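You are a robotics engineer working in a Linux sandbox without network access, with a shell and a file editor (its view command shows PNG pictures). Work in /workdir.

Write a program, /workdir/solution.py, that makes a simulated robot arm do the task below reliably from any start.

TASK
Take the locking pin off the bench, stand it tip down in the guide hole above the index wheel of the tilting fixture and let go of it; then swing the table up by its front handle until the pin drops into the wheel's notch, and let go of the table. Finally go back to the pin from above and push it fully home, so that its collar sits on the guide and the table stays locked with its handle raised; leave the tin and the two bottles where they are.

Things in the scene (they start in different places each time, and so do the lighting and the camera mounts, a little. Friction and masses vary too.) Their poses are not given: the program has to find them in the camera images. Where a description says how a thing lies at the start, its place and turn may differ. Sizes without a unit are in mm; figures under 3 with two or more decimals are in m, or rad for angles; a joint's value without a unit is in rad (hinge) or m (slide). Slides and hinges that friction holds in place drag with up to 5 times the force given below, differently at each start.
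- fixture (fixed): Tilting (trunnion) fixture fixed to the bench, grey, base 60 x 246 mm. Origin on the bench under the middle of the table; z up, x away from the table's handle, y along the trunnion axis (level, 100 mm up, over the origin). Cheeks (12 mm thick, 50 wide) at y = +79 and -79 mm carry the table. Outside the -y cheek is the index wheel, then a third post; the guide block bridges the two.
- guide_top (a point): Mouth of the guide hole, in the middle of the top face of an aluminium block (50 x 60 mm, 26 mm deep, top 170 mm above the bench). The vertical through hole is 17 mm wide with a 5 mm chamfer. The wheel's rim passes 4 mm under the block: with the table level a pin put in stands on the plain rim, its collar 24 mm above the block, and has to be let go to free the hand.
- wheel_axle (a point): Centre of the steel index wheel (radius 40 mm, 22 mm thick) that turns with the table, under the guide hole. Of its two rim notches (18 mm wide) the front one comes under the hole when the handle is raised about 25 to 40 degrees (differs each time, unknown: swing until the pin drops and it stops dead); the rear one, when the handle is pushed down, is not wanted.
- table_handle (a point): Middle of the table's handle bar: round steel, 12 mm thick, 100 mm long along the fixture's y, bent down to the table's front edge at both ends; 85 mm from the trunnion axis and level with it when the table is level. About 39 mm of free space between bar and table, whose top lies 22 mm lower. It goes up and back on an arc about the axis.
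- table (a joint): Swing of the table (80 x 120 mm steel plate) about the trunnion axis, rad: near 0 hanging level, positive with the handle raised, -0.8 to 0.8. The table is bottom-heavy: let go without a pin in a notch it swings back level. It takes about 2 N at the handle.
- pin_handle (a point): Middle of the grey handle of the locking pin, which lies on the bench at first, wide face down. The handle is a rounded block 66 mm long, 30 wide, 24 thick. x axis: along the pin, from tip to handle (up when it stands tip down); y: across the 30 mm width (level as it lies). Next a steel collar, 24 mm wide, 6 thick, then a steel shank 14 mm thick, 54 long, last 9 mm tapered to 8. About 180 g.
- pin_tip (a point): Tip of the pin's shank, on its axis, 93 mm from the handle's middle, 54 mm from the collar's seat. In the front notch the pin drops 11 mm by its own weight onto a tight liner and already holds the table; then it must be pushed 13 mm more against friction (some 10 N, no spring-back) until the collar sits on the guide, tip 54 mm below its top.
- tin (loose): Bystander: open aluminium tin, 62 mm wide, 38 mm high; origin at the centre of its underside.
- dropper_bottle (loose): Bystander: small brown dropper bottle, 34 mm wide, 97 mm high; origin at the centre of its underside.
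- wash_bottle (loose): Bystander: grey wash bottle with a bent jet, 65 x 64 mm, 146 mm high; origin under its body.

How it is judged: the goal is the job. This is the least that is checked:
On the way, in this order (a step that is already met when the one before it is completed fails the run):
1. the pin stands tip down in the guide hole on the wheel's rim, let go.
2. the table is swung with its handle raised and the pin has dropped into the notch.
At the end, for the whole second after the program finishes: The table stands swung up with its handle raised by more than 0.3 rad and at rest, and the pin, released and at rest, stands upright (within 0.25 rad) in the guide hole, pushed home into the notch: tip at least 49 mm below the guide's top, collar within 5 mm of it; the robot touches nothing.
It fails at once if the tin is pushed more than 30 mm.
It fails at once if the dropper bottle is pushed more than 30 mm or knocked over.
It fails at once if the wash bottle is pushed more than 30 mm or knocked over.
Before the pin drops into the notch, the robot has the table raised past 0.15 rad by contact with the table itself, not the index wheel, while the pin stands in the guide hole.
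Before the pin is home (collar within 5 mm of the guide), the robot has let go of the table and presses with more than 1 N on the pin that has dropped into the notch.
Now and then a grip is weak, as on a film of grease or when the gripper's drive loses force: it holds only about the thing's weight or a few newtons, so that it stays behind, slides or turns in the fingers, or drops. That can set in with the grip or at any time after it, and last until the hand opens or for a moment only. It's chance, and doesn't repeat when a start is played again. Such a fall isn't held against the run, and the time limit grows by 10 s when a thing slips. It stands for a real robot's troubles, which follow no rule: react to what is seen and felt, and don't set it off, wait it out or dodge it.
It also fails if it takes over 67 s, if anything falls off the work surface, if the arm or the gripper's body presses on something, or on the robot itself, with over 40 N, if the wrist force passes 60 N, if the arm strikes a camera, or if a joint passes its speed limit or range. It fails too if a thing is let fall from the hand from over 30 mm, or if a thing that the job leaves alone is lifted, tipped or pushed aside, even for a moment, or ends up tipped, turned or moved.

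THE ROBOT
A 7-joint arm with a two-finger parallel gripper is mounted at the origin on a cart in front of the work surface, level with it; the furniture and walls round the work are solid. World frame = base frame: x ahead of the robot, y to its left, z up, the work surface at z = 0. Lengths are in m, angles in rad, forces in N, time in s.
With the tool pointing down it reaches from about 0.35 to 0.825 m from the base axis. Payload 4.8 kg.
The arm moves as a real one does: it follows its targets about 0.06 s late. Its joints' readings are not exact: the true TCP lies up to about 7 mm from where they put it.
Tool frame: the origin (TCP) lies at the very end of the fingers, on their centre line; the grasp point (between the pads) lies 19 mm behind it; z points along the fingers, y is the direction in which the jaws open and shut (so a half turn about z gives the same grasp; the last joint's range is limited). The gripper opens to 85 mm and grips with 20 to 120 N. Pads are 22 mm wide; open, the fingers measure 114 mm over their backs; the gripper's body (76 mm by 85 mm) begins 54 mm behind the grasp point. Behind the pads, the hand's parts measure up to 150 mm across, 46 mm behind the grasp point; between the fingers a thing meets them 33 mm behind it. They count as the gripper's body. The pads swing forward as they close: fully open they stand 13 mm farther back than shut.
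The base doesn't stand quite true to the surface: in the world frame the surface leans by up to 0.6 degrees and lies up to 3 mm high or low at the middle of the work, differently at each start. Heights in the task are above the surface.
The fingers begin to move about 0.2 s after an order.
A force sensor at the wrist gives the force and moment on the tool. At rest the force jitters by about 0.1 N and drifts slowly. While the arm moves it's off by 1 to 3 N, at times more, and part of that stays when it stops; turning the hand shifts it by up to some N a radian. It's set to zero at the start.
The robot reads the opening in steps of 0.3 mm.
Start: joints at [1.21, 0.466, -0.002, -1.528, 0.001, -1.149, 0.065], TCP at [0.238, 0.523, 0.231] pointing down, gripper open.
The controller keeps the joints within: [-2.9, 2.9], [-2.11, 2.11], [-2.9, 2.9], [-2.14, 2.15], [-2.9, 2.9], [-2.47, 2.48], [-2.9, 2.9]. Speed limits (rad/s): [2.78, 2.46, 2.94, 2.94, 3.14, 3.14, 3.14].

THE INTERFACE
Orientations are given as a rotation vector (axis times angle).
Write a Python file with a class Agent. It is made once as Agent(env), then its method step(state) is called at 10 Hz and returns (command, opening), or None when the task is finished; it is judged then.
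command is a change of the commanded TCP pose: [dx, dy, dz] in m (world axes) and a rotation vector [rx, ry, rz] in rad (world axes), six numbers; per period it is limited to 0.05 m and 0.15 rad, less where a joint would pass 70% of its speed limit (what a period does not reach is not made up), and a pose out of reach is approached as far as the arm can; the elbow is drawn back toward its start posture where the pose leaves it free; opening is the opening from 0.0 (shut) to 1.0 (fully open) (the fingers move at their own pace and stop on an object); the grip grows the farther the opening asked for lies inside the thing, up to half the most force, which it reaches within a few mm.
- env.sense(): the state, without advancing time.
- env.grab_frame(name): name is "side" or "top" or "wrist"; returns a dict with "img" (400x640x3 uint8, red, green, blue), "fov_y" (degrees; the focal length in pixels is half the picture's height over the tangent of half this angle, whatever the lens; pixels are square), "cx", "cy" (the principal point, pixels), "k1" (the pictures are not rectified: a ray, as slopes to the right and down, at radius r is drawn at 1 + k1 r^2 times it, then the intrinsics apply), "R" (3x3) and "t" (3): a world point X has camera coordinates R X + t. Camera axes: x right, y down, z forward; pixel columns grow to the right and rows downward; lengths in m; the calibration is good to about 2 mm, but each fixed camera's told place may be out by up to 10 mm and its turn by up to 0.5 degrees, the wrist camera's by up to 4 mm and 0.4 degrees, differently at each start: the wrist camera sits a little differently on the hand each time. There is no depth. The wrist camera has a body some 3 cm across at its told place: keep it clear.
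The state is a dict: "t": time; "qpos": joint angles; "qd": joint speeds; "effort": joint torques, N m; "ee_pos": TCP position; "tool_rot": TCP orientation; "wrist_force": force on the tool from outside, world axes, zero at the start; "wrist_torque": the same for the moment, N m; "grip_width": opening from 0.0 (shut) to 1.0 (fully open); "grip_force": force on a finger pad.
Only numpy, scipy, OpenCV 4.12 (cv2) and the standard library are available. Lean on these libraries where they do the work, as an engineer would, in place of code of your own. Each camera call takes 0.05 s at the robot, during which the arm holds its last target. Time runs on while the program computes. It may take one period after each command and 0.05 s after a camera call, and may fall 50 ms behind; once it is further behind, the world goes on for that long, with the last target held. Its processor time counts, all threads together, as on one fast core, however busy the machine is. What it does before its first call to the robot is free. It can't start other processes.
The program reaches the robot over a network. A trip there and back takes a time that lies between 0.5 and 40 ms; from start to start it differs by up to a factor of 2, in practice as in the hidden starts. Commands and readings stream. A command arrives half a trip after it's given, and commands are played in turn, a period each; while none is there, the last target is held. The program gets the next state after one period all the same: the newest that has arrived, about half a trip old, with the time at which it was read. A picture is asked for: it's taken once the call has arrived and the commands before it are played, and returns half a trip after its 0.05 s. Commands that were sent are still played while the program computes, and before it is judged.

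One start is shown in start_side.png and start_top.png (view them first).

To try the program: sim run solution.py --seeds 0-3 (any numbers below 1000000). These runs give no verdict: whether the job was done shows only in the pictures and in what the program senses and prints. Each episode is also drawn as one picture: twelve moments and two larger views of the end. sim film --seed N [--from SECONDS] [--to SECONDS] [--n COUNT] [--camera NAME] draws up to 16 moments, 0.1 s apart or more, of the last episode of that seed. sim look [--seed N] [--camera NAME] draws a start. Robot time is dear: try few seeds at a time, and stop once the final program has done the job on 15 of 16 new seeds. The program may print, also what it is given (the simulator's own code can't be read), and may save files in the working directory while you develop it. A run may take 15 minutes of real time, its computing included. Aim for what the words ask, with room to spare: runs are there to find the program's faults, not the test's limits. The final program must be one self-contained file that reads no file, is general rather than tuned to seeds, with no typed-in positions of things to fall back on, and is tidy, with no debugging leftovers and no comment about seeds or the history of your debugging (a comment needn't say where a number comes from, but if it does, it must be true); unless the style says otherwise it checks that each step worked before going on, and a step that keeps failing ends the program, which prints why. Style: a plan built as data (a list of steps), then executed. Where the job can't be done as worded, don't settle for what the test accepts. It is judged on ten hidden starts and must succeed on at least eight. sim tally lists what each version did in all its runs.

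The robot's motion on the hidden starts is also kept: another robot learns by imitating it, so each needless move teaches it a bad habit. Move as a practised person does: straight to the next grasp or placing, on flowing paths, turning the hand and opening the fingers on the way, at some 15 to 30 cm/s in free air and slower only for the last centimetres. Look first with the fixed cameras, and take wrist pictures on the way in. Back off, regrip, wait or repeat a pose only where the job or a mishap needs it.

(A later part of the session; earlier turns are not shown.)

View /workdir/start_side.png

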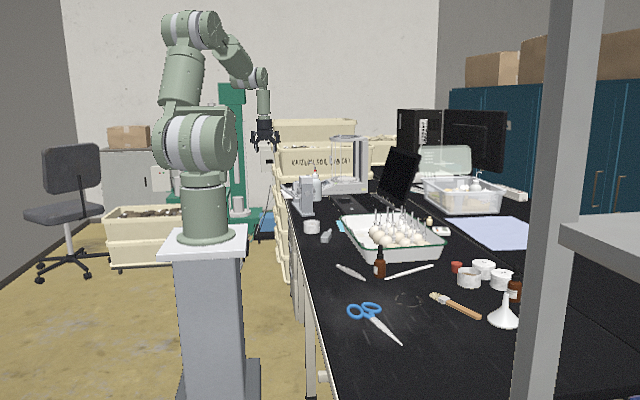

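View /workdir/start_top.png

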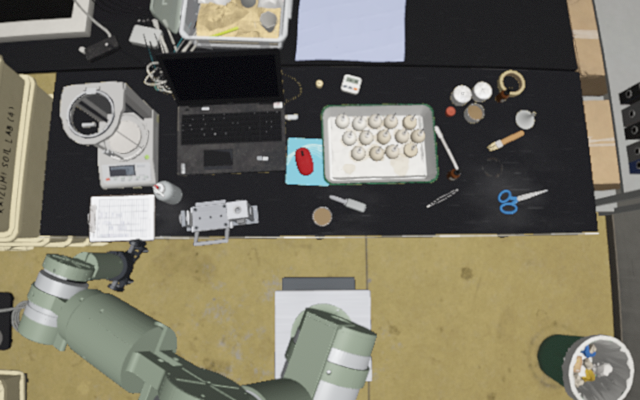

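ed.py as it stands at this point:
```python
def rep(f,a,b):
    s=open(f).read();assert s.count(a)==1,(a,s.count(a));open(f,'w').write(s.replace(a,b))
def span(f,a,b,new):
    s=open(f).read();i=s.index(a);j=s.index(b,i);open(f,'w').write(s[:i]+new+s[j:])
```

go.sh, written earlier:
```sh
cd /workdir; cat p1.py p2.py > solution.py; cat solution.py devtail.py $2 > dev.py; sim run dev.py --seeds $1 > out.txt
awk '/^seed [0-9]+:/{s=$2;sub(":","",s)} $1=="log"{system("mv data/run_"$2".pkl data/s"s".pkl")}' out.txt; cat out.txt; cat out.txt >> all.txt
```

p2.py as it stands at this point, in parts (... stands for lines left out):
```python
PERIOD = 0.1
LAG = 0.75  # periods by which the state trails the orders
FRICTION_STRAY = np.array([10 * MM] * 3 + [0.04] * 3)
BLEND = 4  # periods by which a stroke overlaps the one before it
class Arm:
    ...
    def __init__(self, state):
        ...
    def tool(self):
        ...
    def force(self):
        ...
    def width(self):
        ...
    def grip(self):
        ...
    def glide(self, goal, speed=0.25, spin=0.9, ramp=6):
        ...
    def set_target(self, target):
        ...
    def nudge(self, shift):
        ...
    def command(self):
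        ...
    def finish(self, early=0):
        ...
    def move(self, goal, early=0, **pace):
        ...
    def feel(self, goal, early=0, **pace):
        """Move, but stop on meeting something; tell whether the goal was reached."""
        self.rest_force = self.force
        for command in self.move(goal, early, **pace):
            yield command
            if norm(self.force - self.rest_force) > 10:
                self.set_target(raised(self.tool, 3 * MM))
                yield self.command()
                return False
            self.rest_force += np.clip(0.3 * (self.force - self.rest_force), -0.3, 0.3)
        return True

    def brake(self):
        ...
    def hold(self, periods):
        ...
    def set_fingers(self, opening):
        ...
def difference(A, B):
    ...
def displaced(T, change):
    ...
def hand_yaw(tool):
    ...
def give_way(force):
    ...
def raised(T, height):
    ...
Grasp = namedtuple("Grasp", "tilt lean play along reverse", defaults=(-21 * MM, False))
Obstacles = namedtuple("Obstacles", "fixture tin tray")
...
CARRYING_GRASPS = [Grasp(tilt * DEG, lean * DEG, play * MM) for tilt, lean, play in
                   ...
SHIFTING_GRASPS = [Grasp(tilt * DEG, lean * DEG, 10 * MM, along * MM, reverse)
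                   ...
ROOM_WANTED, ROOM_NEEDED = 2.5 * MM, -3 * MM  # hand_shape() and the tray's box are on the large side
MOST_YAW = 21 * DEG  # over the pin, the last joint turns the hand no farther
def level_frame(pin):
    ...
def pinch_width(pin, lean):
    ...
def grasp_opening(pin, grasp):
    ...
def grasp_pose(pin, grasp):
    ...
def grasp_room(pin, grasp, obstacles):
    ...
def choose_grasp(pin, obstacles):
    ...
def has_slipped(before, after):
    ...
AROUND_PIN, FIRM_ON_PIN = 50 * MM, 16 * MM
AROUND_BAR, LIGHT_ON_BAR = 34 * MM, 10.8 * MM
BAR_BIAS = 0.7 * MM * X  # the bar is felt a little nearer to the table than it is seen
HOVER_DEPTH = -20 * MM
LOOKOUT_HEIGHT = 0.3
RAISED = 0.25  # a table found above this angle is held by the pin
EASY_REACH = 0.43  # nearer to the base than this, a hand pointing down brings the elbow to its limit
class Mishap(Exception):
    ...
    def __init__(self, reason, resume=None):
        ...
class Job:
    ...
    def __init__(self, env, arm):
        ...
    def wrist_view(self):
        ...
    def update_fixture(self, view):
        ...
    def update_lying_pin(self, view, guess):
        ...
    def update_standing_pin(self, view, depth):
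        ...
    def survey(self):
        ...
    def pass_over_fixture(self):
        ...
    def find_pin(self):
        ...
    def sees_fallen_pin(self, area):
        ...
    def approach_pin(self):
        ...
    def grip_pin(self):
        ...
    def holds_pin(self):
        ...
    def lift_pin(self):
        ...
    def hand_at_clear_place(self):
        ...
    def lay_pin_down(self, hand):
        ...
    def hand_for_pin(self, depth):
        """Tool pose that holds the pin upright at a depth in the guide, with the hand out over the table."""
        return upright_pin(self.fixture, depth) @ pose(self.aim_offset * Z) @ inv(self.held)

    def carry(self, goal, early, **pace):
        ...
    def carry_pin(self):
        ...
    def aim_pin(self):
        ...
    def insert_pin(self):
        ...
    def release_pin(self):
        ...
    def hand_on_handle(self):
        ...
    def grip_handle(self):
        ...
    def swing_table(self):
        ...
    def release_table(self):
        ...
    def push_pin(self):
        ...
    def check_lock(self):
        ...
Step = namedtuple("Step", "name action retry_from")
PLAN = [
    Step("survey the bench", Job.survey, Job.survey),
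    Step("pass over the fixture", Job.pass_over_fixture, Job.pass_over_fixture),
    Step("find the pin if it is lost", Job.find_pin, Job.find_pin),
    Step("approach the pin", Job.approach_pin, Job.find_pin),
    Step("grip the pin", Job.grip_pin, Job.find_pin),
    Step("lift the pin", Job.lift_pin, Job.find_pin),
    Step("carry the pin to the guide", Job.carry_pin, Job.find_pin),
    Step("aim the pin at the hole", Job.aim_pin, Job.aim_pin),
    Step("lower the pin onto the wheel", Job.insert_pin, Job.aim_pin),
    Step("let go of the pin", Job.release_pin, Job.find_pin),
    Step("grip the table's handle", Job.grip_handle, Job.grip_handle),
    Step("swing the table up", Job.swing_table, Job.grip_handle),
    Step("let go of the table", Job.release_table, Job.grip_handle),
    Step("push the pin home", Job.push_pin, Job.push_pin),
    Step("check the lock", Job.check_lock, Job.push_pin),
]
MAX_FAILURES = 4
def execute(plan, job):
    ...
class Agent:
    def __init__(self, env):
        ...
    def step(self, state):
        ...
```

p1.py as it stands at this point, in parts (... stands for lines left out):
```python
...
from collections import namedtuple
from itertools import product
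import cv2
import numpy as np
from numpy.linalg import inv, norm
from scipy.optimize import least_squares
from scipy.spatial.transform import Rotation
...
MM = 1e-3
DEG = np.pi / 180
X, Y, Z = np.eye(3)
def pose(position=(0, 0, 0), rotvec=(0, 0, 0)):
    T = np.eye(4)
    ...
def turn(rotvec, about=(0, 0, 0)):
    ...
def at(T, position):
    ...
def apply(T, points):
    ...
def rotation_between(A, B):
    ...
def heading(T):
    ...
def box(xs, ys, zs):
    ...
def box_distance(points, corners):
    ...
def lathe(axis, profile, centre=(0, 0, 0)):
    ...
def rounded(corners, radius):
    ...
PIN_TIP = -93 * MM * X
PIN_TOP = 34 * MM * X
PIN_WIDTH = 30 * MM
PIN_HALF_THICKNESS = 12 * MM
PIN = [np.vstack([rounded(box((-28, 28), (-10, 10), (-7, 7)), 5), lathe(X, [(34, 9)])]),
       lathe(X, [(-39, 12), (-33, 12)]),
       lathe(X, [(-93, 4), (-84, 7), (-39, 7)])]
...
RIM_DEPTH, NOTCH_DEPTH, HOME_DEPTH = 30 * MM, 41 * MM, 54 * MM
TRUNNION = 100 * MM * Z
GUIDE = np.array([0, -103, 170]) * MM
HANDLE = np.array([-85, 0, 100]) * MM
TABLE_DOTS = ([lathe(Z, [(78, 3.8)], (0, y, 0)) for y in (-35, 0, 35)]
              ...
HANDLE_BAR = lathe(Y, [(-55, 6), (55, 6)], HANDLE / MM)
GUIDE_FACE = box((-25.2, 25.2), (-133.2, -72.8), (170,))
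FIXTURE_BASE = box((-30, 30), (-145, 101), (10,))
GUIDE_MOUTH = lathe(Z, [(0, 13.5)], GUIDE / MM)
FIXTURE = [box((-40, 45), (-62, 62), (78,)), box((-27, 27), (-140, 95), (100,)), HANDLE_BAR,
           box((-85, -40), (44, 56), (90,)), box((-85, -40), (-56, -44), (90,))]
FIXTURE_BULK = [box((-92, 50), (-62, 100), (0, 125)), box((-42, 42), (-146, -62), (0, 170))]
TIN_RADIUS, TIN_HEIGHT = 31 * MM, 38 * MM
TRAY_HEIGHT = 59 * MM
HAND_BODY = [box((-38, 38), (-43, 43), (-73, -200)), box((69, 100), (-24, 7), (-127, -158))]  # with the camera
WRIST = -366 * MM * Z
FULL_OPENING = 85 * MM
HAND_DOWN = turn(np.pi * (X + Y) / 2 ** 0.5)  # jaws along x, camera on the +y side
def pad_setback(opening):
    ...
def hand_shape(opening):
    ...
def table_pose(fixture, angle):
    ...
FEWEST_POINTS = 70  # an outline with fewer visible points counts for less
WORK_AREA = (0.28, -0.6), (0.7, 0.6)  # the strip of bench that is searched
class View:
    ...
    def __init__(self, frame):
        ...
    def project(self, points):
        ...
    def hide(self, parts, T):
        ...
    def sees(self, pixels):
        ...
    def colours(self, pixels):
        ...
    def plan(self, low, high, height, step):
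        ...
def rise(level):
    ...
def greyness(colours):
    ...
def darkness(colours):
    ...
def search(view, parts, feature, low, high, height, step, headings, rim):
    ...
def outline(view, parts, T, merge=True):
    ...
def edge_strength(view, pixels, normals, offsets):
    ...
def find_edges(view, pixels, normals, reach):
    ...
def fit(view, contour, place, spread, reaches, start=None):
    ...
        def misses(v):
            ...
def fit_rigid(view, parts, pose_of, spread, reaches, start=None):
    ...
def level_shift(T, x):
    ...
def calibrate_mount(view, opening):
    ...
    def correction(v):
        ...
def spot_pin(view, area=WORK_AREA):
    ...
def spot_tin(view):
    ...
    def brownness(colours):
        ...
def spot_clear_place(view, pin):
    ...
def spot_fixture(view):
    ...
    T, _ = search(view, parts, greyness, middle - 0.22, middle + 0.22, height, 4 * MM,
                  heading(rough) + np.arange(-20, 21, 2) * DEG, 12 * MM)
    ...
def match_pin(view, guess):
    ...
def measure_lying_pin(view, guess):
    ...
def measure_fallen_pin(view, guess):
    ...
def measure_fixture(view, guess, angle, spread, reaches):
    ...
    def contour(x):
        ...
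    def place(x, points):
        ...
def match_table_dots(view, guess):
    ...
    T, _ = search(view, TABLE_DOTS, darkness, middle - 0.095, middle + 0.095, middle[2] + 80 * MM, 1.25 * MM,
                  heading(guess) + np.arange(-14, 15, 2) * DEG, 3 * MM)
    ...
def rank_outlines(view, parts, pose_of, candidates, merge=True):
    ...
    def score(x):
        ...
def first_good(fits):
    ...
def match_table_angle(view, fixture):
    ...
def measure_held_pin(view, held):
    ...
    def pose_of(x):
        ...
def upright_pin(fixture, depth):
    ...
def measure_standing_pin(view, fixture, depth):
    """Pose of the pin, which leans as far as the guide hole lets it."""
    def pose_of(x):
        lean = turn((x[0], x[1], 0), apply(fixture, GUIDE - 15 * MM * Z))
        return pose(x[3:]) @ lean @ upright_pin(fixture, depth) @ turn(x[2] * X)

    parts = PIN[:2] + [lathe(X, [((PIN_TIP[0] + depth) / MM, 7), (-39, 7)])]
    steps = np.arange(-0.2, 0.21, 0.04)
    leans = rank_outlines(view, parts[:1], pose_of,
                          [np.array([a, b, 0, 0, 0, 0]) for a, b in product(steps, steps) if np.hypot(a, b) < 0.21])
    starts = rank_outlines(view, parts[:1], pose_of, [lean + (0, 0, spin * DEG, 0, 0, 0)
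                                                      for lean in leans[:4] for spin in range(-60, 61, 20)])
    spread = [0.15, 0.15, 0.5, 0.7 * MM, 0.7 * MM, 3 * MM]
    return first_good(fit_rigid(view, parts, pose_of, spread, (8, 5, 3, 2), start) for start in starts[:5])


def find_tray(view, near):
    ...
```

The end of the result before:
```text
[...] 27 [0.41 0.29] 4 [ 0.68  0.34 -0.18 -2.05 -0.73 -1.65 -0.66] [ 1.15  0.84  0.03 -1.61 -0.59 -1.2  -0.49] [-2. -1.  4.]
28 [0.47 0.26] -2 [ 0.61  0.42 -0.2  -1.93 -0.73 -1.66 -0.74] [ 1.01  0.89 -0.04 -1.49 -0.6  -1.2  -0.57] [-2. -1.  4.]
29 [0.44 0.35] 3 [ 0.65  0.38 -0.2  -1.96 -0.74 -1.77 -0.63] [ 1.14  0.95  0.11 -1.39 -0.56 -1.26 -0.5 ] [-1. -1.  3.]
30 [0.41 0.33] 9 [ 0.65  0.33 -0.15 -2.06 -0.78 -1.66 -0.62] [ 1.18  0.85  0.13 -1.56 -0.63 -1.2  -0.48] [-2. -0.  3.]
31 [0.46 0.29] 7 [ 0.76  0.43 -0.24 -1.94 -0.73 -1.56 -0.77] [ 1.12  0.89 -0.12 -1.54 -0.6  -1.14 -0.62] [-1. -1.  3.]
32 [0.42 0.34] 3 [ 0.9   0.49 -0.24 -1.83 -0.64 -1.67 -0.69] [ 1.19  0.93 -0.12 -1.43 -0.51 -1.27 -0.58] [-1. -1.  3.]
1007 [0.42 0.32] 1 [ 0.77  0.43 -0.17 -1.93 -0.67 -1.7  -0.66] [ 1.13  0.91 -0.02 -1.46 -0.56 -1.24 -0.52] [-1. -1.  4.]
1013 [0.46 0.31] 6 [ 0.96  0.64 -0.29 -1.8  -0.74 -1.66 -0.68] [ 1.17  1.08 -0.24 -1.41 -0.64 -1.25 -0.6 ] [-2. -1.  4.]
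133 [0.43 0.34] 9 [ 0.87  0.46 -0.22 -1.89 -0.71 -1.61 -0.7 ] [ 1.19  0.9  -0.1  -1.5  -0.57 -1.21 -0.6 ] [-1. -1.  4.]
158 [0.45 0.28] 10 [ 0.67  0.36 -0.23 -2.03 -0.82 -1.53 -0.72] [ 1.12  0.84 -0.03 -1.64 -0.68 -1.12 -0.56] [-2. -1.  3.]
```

```bash
cd /workdir && python3 - <<'E'
from ed import rep
rep('p2.py','''        return upright_pin(self.fixture, depth) @ pose(self.aim_offset * Z) @ inv(self.held)
''','''        roll = np.arctan2(self.held[1, 2], self.held[1, 1])  # it does not matter which faces the jaws hold
        return upright_pin(self.fixture, depth) @ pose(self.aim_offset * Z) @ inv(self.held @ turn(roll * X))
''')
rep('p2.py','''self.set_target(raised(self.tool, 3 * MM))''','''self.set_target(raised(self.target, self.tool[2, 3] - self.target[2, 3] + 3 * MM))''')
rep('p1.py','range(-60, 61, 20)','range(-80, 81, 20)')
E
sed "s/FAULTS/[('carry',5,2,32)]*3/" fault.py > f.py && bash go.sh 5,11,28 f.py | grep -v "fixture\|held_pin\|lying_pin" | cut -c1-200
```

```text
seed 5: ran (36.95 s, 0.81 s of it while the program computed)
  peaks (forces smoothed over 0.04 s; joint_speed as a share of its limit): {'wrist_N': 27.36, 'joint_speed': 0.43}
  printed:
    log 0
      grasp (array([ 30.,   0.,  20., -21.,   0.]), 'room 65.3') d=98
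    FAULT ('carry', 5, 2, 32)
    9.4 s, carry the pin to the guide: the pin dropped
      10.1 standing_pin [482.4 216.2 229.7] [-4.  19.9 97.9] [0.0]
      10.1 fallen_pin [ 401.5 -199.9    9.6] [-84.  -54.2   0. ] [0.958]
      12.0 fallen_pin [ 404.1 -198.4    6.6] [-83.4 -55.1  -0. ] [0.949]
      grasp (array([ 30.,   0.,  20., -21.,   0.]), 'room 54.9') d=78
      13.2 fallen_pin [ 403.9 -198.8    6.9] [-83.5 -55.1  -0. ] [0.918]
      22.2 standing_pin [480.  201.  230.6] [-7.8  2.1 99.7] [0.83]
      30.7 standing_pin [494.2 202.4 217.9] [12.5  4.1 99.1] [0.885]
      35.5 standing_pin [493.4 200.4 206.9] [14.8 -0.8 98.9] [0.905]
    done: the pin is home and the table is locked at 0.56 rad
    maxF {'lift the pin': 19, 'swing the table up': 20, 'let go of the table': 22, 'push the pin home': 27}
seed 11: ran (49.72 s, 1.43 s of it while the program computed)
  peaks (forces smoothed over 0.04 s; joint_speed as a share of its limit): {'wrist_N': 36.46, 'joint_speed': 0.53}
  printed:
    log 1
      grasp (array([ 30.,   0.,  20., -21.,   0.]), 'room 34.5') d=99
    FAULT ('carry', 5, 2, 32)
    9.1 s, carry the pin to the guide: the pin dropped
      9.8 standing_pin [410.7 236.  226.9] [-4.  19.9 97.9] [0.0]
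      9.8 fallen_pin [ 459.  -118.4    4.5] [ 82.2 -56.9   0. ] [1.0]
      12.9 fallen_pin [ 457.3 -117.1    5.8] [ 81.5 -57.7  -4.8] [0.951]
      grasp (array([  0.,   0.,  10., -21.,   1.]), 'room 9.5') d=53
      14.4 fallen_pin [ 456.5 -115.8    3.8] [ 82.  -57.2  -2.8] [0.943]
    21.0 s, lift the pin: the pin lay badly and has been moved to a clear place
      21.8 standing_pin [410.7 236.  226.9] [-4.  19.9 97.9] [0.0]
      21.8 fallen_pin [ 401.1 -238.1    5.1] [-23.3 -97.3  -0.1] [0.96]
      26.1 fallen_pin [ 404.3 -239.4    4.5] [-23.1 -97.3  -0. ] [0.938]
      grasp (array([ 30.,   0.,  20., -21.,   0.]), 'room 34.7') d=91
      27.3 fallen_pin [ 403.6 -239.4    5.9] [-23.4 -97.2  -1. ] [0.953]
      36.0 standing_pin [403.  219.6 228.3] [-14.3  -3.7  98.9] [0.813]
      44.6 standing_pin [421.1 218.7 215.3] [10.1 -2.5 99.5] [0.822]
      48.3 standing_pin [418.3 218.1 201.6] [ 9.8 -5.7 99.4] [0.944]
    done: the pin is home and the table is locked at 0.55 rad
    maxF {'lift the pin': 34, "grip the table's handle": 14, 'swing the table up': 24, 'let go of the table': 9, 'push the pin home': 19}
seed 28: ran (52.04 s, 1.72 s of it while the program computed)
  peaks (forces smoothed over 0.04 s; joint_speed as a share of its limit): {'wrist_N': 33.58, 'joint_speed': 0.52}
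  printed:
    log 2
      grasp (array([ 30.,   0.,  20., -21.,   0.]), 'room 8.5') d=60
    FAULT ('carry', 5, 2, 32)
    9.2 s, carry the pin to the guide: the pin dropped
      9.9 standing_pin [466.6 174.5 231.6] [-4.  19.9 97.9] [0.0]
      9.9 fallen_pin [ 478.7 -165.5   12.2] [ 67.7 -73.6   0. ] [0.99]
      13.4 fallen_pin [ 476.1 -163.2    8.9] [ 67.3 -73.9  -0. ] [0.815]
      grasp (array([  0.,  14.,  10., -21.,   1.]), 'room 1.2') d=32
      14.9 fallen_pin [ 477.8 -163.    13.4] [ 67.1 -74.1  -0.1] [0.832]
    21.1 s, lift the pin: the pin lay badly and has been moved to a clear place
      21.9 standing_pin [466.6 174.5 231.6] [-4.  19.9 97.9] [0.0]
      21.9 fallen_pin [ 417.4 -255.    15.3] [-21.3 -97.7   0.2] [0.935]
      26.2 fallen_pin [ 419.7 -254.6   19.7] [-20.9 -97.8   0.1] [0.935]
      grasp (array([ 30.,   0.,  20., -21.,   0.]), 'room 24.0') d=77
      27.3 fallen_pin [ 419.7 -254.4   12.9] [-20.9 -97.8  -0.1] [0.94]
      36.1 standing_pin [466.4 160.7 235. ] [-2.2  3.8 99.9] [0.514]
    36.1 s, let go of the pin: the pin does not stand in the guide
      37.0 standing_pin [464.1 158.3 233.1] [-6.7  0.5 99.8] [0.838]
    37.0 s, find the pin if it is lost: the pin stands in the guide after all
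      37.9 standing_pin [464.3 155.2 234.5] [-6.5 -3.4 99.7] [0.836]
      46.4 standing_pin [475.9 158.4 220.5] [ 8.1  1.8 99.7] [0.573]
      50.6 standing_pin [476.8 156.2 209.3] [13.9 -6.  98.8] [0.914]
    done: the pin is home and the table is locked at 0.56 rad
    maxF {'grip the pin': 27, 'lift the pin': 34, 'swing the table up': 21, 'let go of the table': 28, 'push the pin home': 19}
seed 5 drawn, picture: /workdir/pics/film_185_5.png
seed 11 drawn, picture: /workdir/pics/film_185_11.png
seed 28 drawn, picture: /workdir/pics/film_185_28.png
3 run
```

```bash
cd /workdir && cat p1.py p2.py > solution.py && awk 'length>120' solution.py; grep -n -i "seed\|print(\|open(" solution.py; python3 -m pyflakes solution.py 2>/dev/null; sim run solution.py --seeds 2000-2015 | tee final.txt | grep -v "printed:" | sed 's/peaks (forces[^)]*)//' | cut -c1-160
```

```text
1093:            print(f"{job.arm.state['t']:.1f} s, {step.name}: {mishap}")
1096:                print(f"giving up: '{step.name}' failed {MAX_FAILURES} times")
1100:    print(f"done: the pin is home and the table is locked at {job.table_angle:.2f} rad")
seed 2000: ran (27.21 s, 0.47 s of it while the program computed)
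  : {'wrist_N': 19.84, 'joint_speed': 0.47}
    done: the pin is home and the table is locked at 0.49 rad
seed 2001: ran (27.62 s, 0.39 s of it while the program computed)
  : {'wrist_N': 26.81, 'joint_speed': 0.59}
    done: the pin is home and the table is locked at 0.49 rad
seed 2002: ran (28.25 s, 0.42 s of it while the program computed)
  : {'wrist_N': 21.54, 'joint_speed': 0.53}
    done: the pin is home and the table is locked at 0.44 rad
seed 2003: ran (28.13 s, 0.4 s of it while the program computed)
  : {'wrist_N': 26.69, 'joint_speed': 0.47}
    done: the pin is home and the table is locked at 0.39 rad
seed 2004: ran (28.87 s, 0.43 s of it while the program computed)
  : {'wrist_N': 22.09, 'joint_speed': 0.51}
    done: the pin is home and the table is locked at 0.48 rad
seed 2005: ran (29.77 s, 0.43 s of it while the program computed)
  : {'wrist_N': 26.06, 'joint_speed': 0.5}
    done: the pin is home and the table is locked at 0.57 rad
seed 2006: ran (28.58 s, 0.45 s of it while the program computed)
  : {'wrist_N': 23.72, 'joint_speed': 0.51}
    done: the pin is home and the table is locked at 0.50 rad
seed 2007: ran (28.68 s, 0.45 s of it while the program computed)
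  : {'wrist_N': 25.08, 'joint_speed': 0.47}
    done: the pin is home and the table is locked at 0.52 rad
seed 2008: ran (28.57 s, 0.44 s of it while the program computed)
  : {'wrist_N': 23.73, 'joint_speed': 0.48}
    done: the pin is home and the table is locked at 0.53 rad
seed 2009: ran (29.03 s, 0.39 s of it while the program computed)
  : {'wrist_N': 22.75, 'joint_speed': 0.52}
    done: the pin is home and the table is locked at 0.52 rad
seed 2010: ran (27.97 s, 0.43 s of it while the program computed)
  : {'wrist_N': 25.15, 'joint_speed': 0.5}
    done: the pin is home and the table is locked at 0.40 rad
seed 2011: ran (27.83 s, 0.5 s of it while the program computed)
  : {'wrist_N': 27.47, 'joint_speed': 0.56}
    done: the pin is home and the table is locked at 0.44 rad
seed 2012: ran (27.54 s, 0.4 s of it while the program computed)
  : {'wrist_N': 22.31, 'joint_speed': 0.52}
    done: the pin is home and the table is locked at 0.47 rad
seed 2013: ran (28.2 s, 0.47 s of it while the program computed)
  : {'wrist_N': 24.71, 'joint_speed': 0.47}
    done: the pin is home and the table is locked at 0.42 rad
seed 2014: ran (28.93 s, 0.51 s of it while the program computed)
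  : {'wrist_N': 20.48, 'joint_speed': 0.44}
    done: the pin is home and the table is locked at 0.43 rad
seed 2015: ran (28.21 s, 0.47 s of it while the program computed)
  : {'wrist_N': 29.76, 'joint_speed': 0.56}
    done: the pin is home and the table is locked at 0.55 rad
seed 2000 drawn, picture: /workdir/pics/film_201_2000.png
seed 2001 drawn, picture: /workdir/pics/film_201_2001.png
seed 2002 drawn, picture: /workdir/pics/film_201_2002.png
seed 2003 drawn, picture: /workdir/pics/film_201_2003.png
seed 2004 drawn, picture: /workdir/pics/film_201_2004.png
seed 2005 drawn, picture: /workdir/pics/film_201_2005.png
seed 2006 drawn, picture: /workdir/pics/film_201_2006.png
seed 2007 drawn, picture: /workdir/pics/film_201_2007.png
seed 2008 drawn, picture: /workdir/pics/film_201_2008.png
seed 2009 drawn, picture: /workdir/pics/film_201_2009.png
seed 2010 drawn, picture: /workdir/pics/film_201_2010.png
seed 2011 drawn, picture: /workdir/pics/film_201_2011.png
seed 2012 drawn, picture: /workdir/pics/film_201_2012.png
seed 2013 drawn, picture: /workdir/pics/film_201_2013.png
seed 2014 drawn, picture: /workdir/pics/film_201_2014.png
seed 2015 drawn, picture: /workdir/pics/film_201_2015.png
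16 run
```

```bash
cd /workdir && python3 - <<'E'
import cv2,numpy as np
I=[cv2.resize(cv2.imread(f'pics/film_201_{s}.png')[675:],None,fx=.55,fy=.55,interpolation=cv2.INTER_AREA) for s in range(2000,2016)]
I+=[I[0]*0]*2
cv2.imwrite('m.png',np.vstack([np.hstack(I[i:i+3]) for i in range(0,18,3)]))
E
sim film --seed 2003 --from 28 --n 1 --camera side; sim tally | tail -25 | cut -c1-220
```

View /workdir/m.png

```text
picture: /workdir/pics/part_0_2003.png
versions 1-20: 137 runs
version 21, dev.py: 2 runs, on seeds 1,15; peak wrist force 2 N, highest fall 0 mm, largest shift of a thing to be left alone 0 mm
version 22, dev.py: 2 runs, on seeds 1,15; peak wrist force 20 N, highest fall 0 mm, largest shift of a thing to be left alone 0 mm
version 23, dev.py: 6 runs, on seeds 0-1,14-15,18,23; peak wrist force 48 N, highest fall 2 mm, largest shift of a thing to be left alone 0 mm
version 24, dev.py: 4 runs, on seeds 15,18,27-28; peak wrist force 27 N, highest fall 2 mm, largest shift of a thing to be left alone 0 mm
version 25, dev.py: 4 runs, on seeds 29-32; peak wrist force 40 N, highest fall 78 mm, largest shift of a thing to be left alone 0 mm
version 26, solution.py: 16 runs, on seeds 1000-1015; peak wrist force 26 N, highest fall 2 mm, largest shift of a thing to be left alone 0 mm
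version 27, dev.py: 2 runs, on seeds 1007,1013; peak wrist force 2 N, highest fall 0 mm, largest shift of a thing to be left alone 0 mm
version 28, dev.py: 4 runs, on seeds 133,158,1007,1013; peak wrist force 25 N, highest fall 2 mm, largest shift of a thing to be left alone 0 mm
version 29, dev.py: 3 runs, on seeds 2,5,9; peak wrist force 24 N, highest fall 107 mm, largest shift of a thing to be left alone 38 mm
version 30, dev.py: 2 runs, on seeds 5,9; peak wrist force 65 N, highest fall 121 mm, largest shift of a thing to be left alone 18 mm
version 31, dev.py: 3 runs, on seeds 5,11,28; peak wrist force 36 N, highest fall 84 mm, largest shift of a thing to be left alone 0 mm
version 32, solution.py as it stands: 16 runs, on seeds 2000-2015; peak wrist force 30 N, highest fall 2 mm, largest shift of a thing to be left alone 0 mm
```

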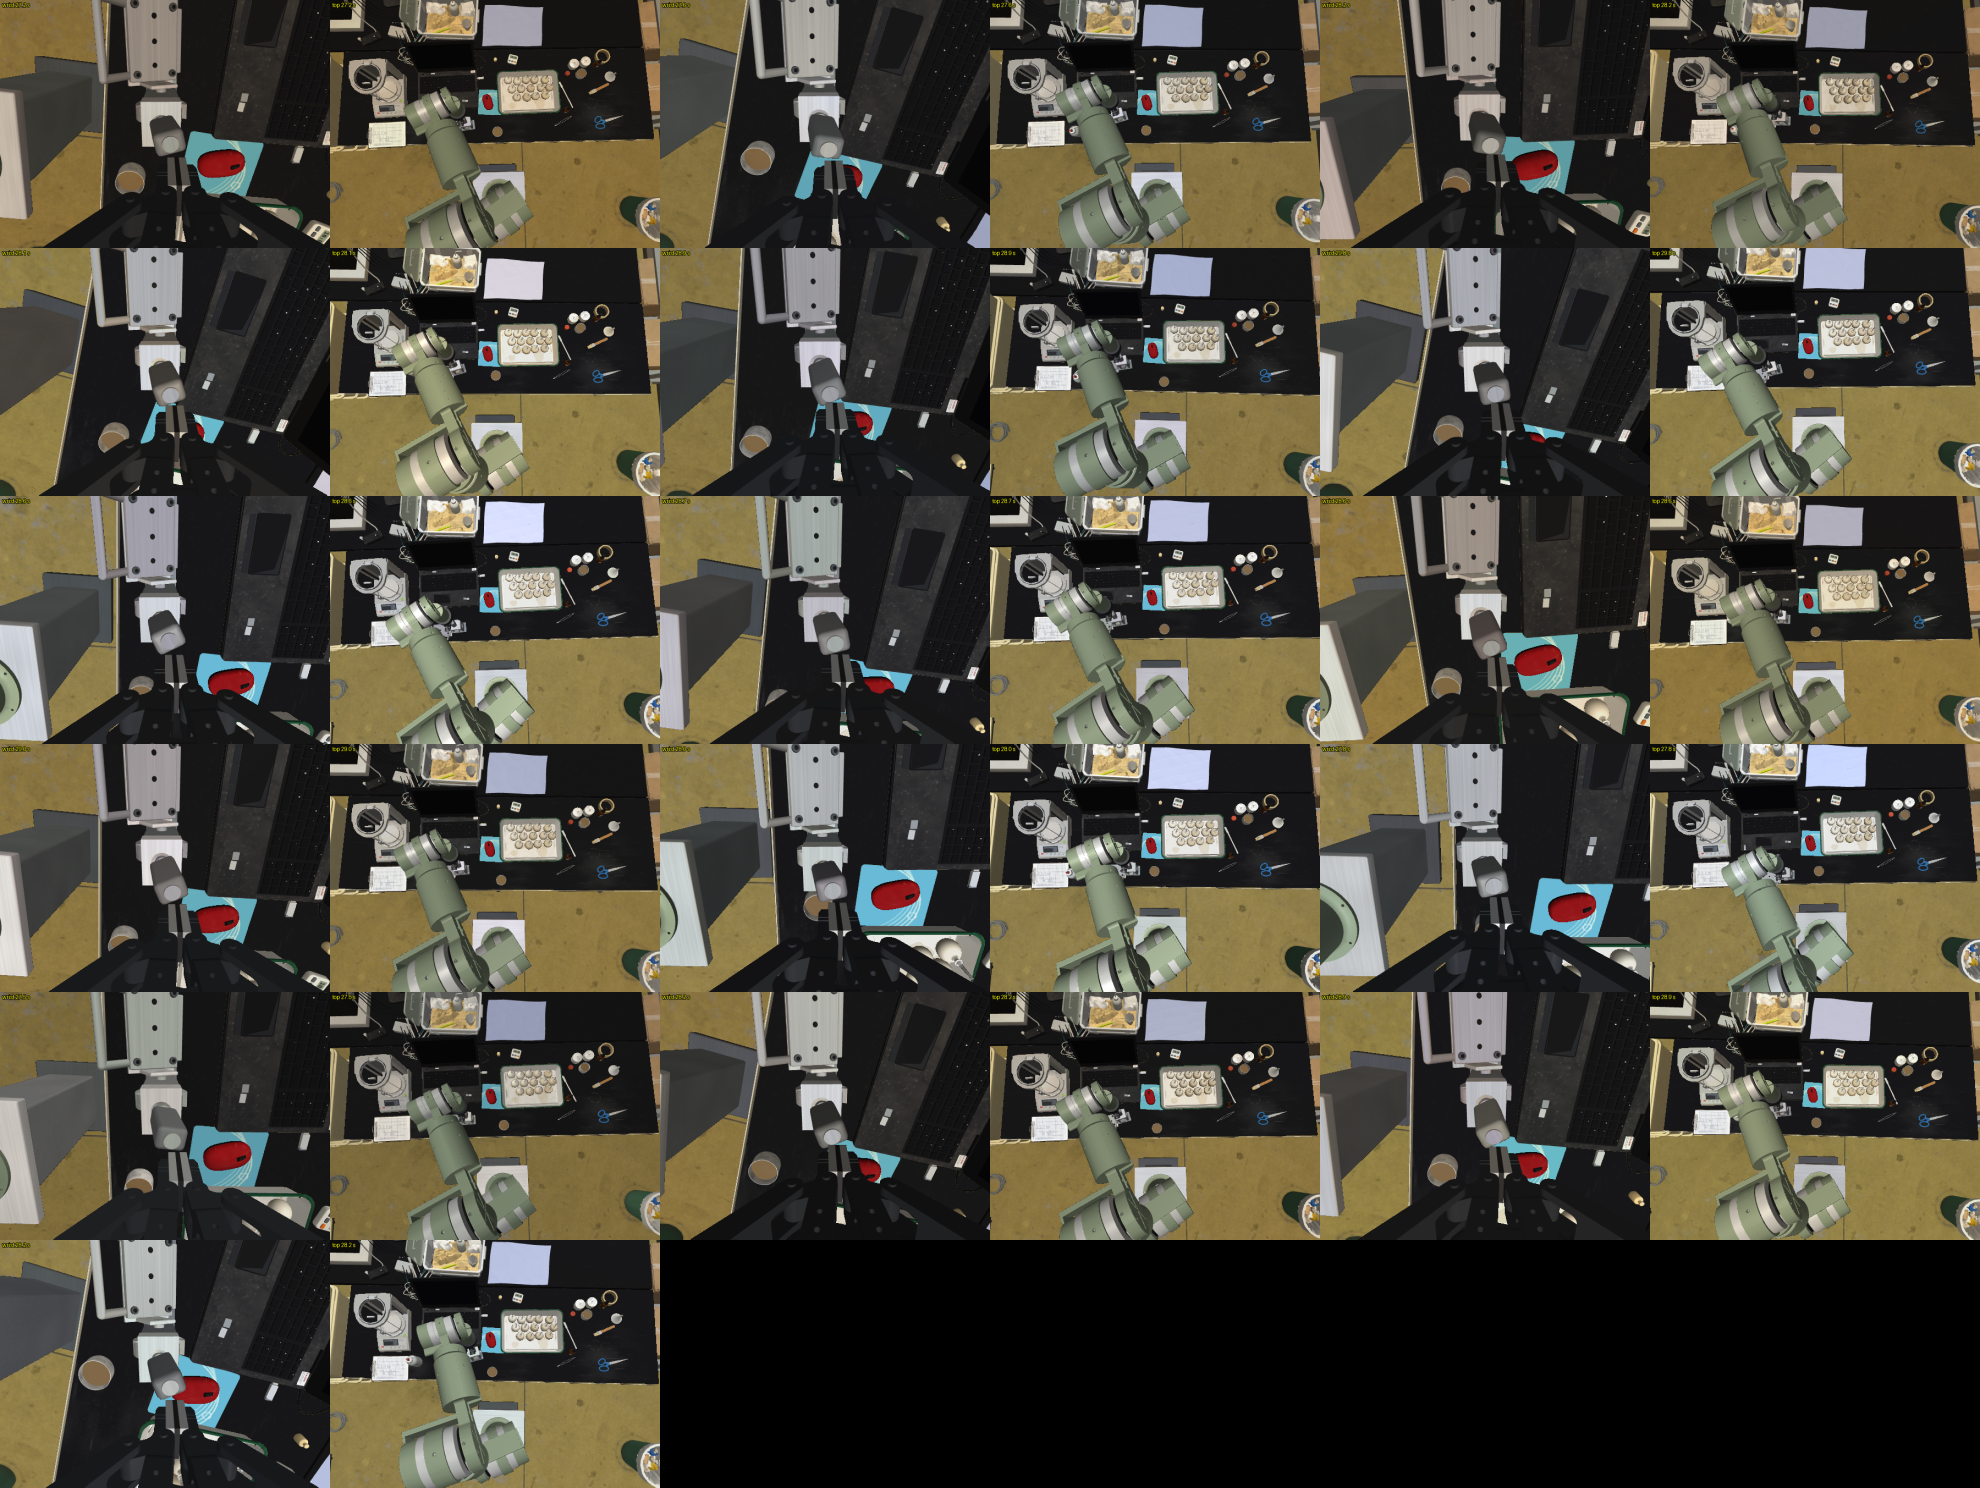

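```bash
cd /workdir && a=$(sim film --seed 2 --from 8.6 --to 22.6 --n 8 --camera top | awk '{print $2}'); b=$(sim film --seed 2 --from 8.9 --to 10.3 --n 8 --camera wrist | awk '{print $2}'); echo $a $b; cp $b w2.png; c=$(sim film --seed 9 --from 8.5 --to 9.9 --n 8 --camera wrist | awk '{print $2}'); python3 - <<E
import cv2,numpy as np
I=[cv2.imread(p) for p in ('w2.png','$c')]
cv2.imwrite('m.png',np.vstack(I))
E
cp $a t2.png
```

View /workdir/m.png

View /workdir/t2.png

```text
/workdir/pics/part_1_2.png /workdir/pics/part_2_2.png
```

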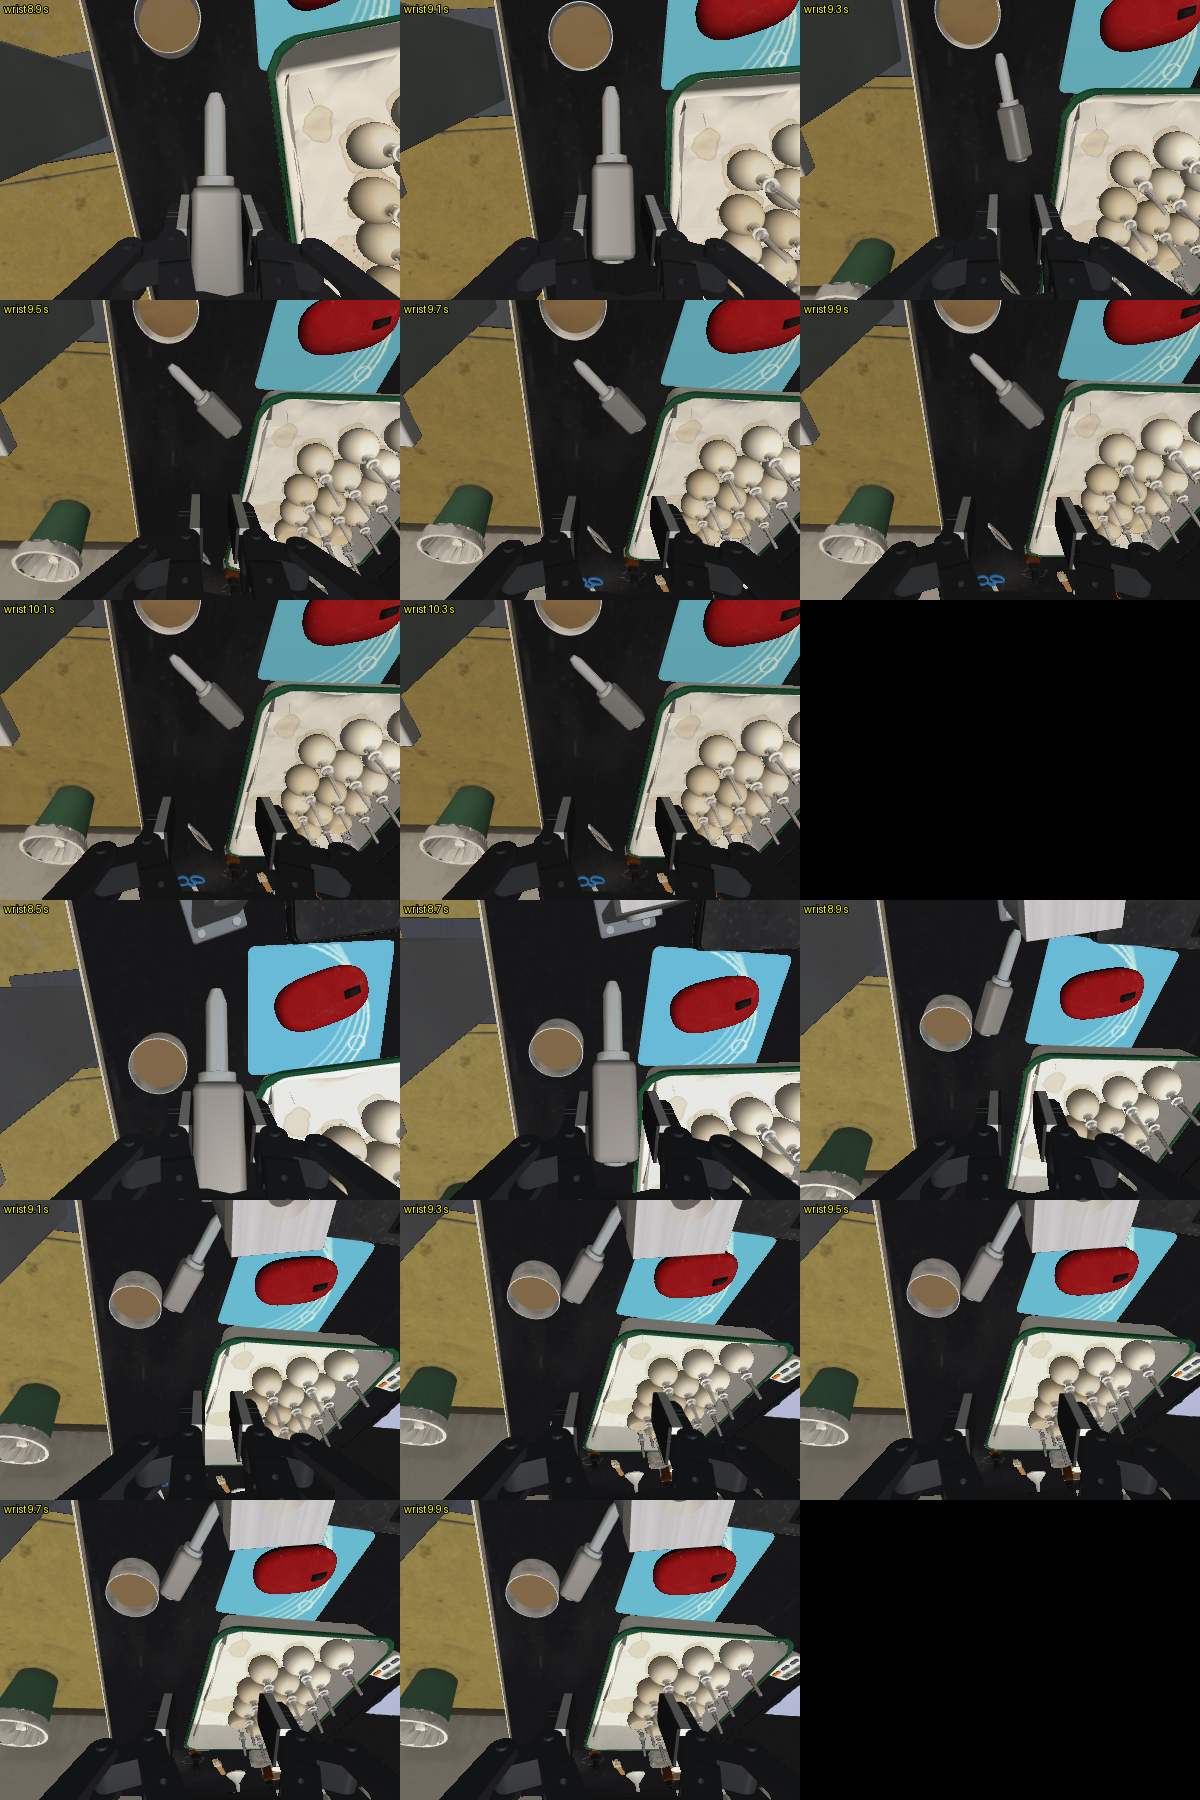

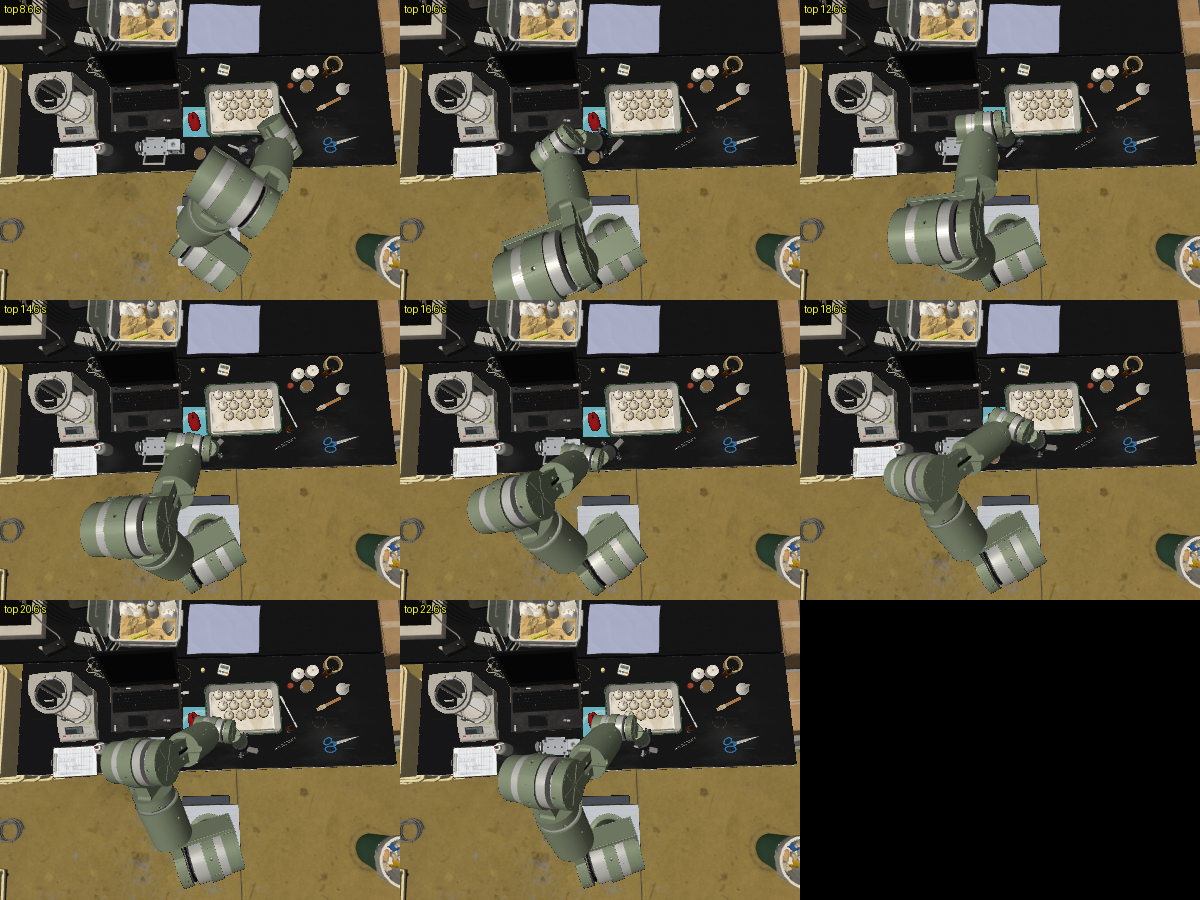

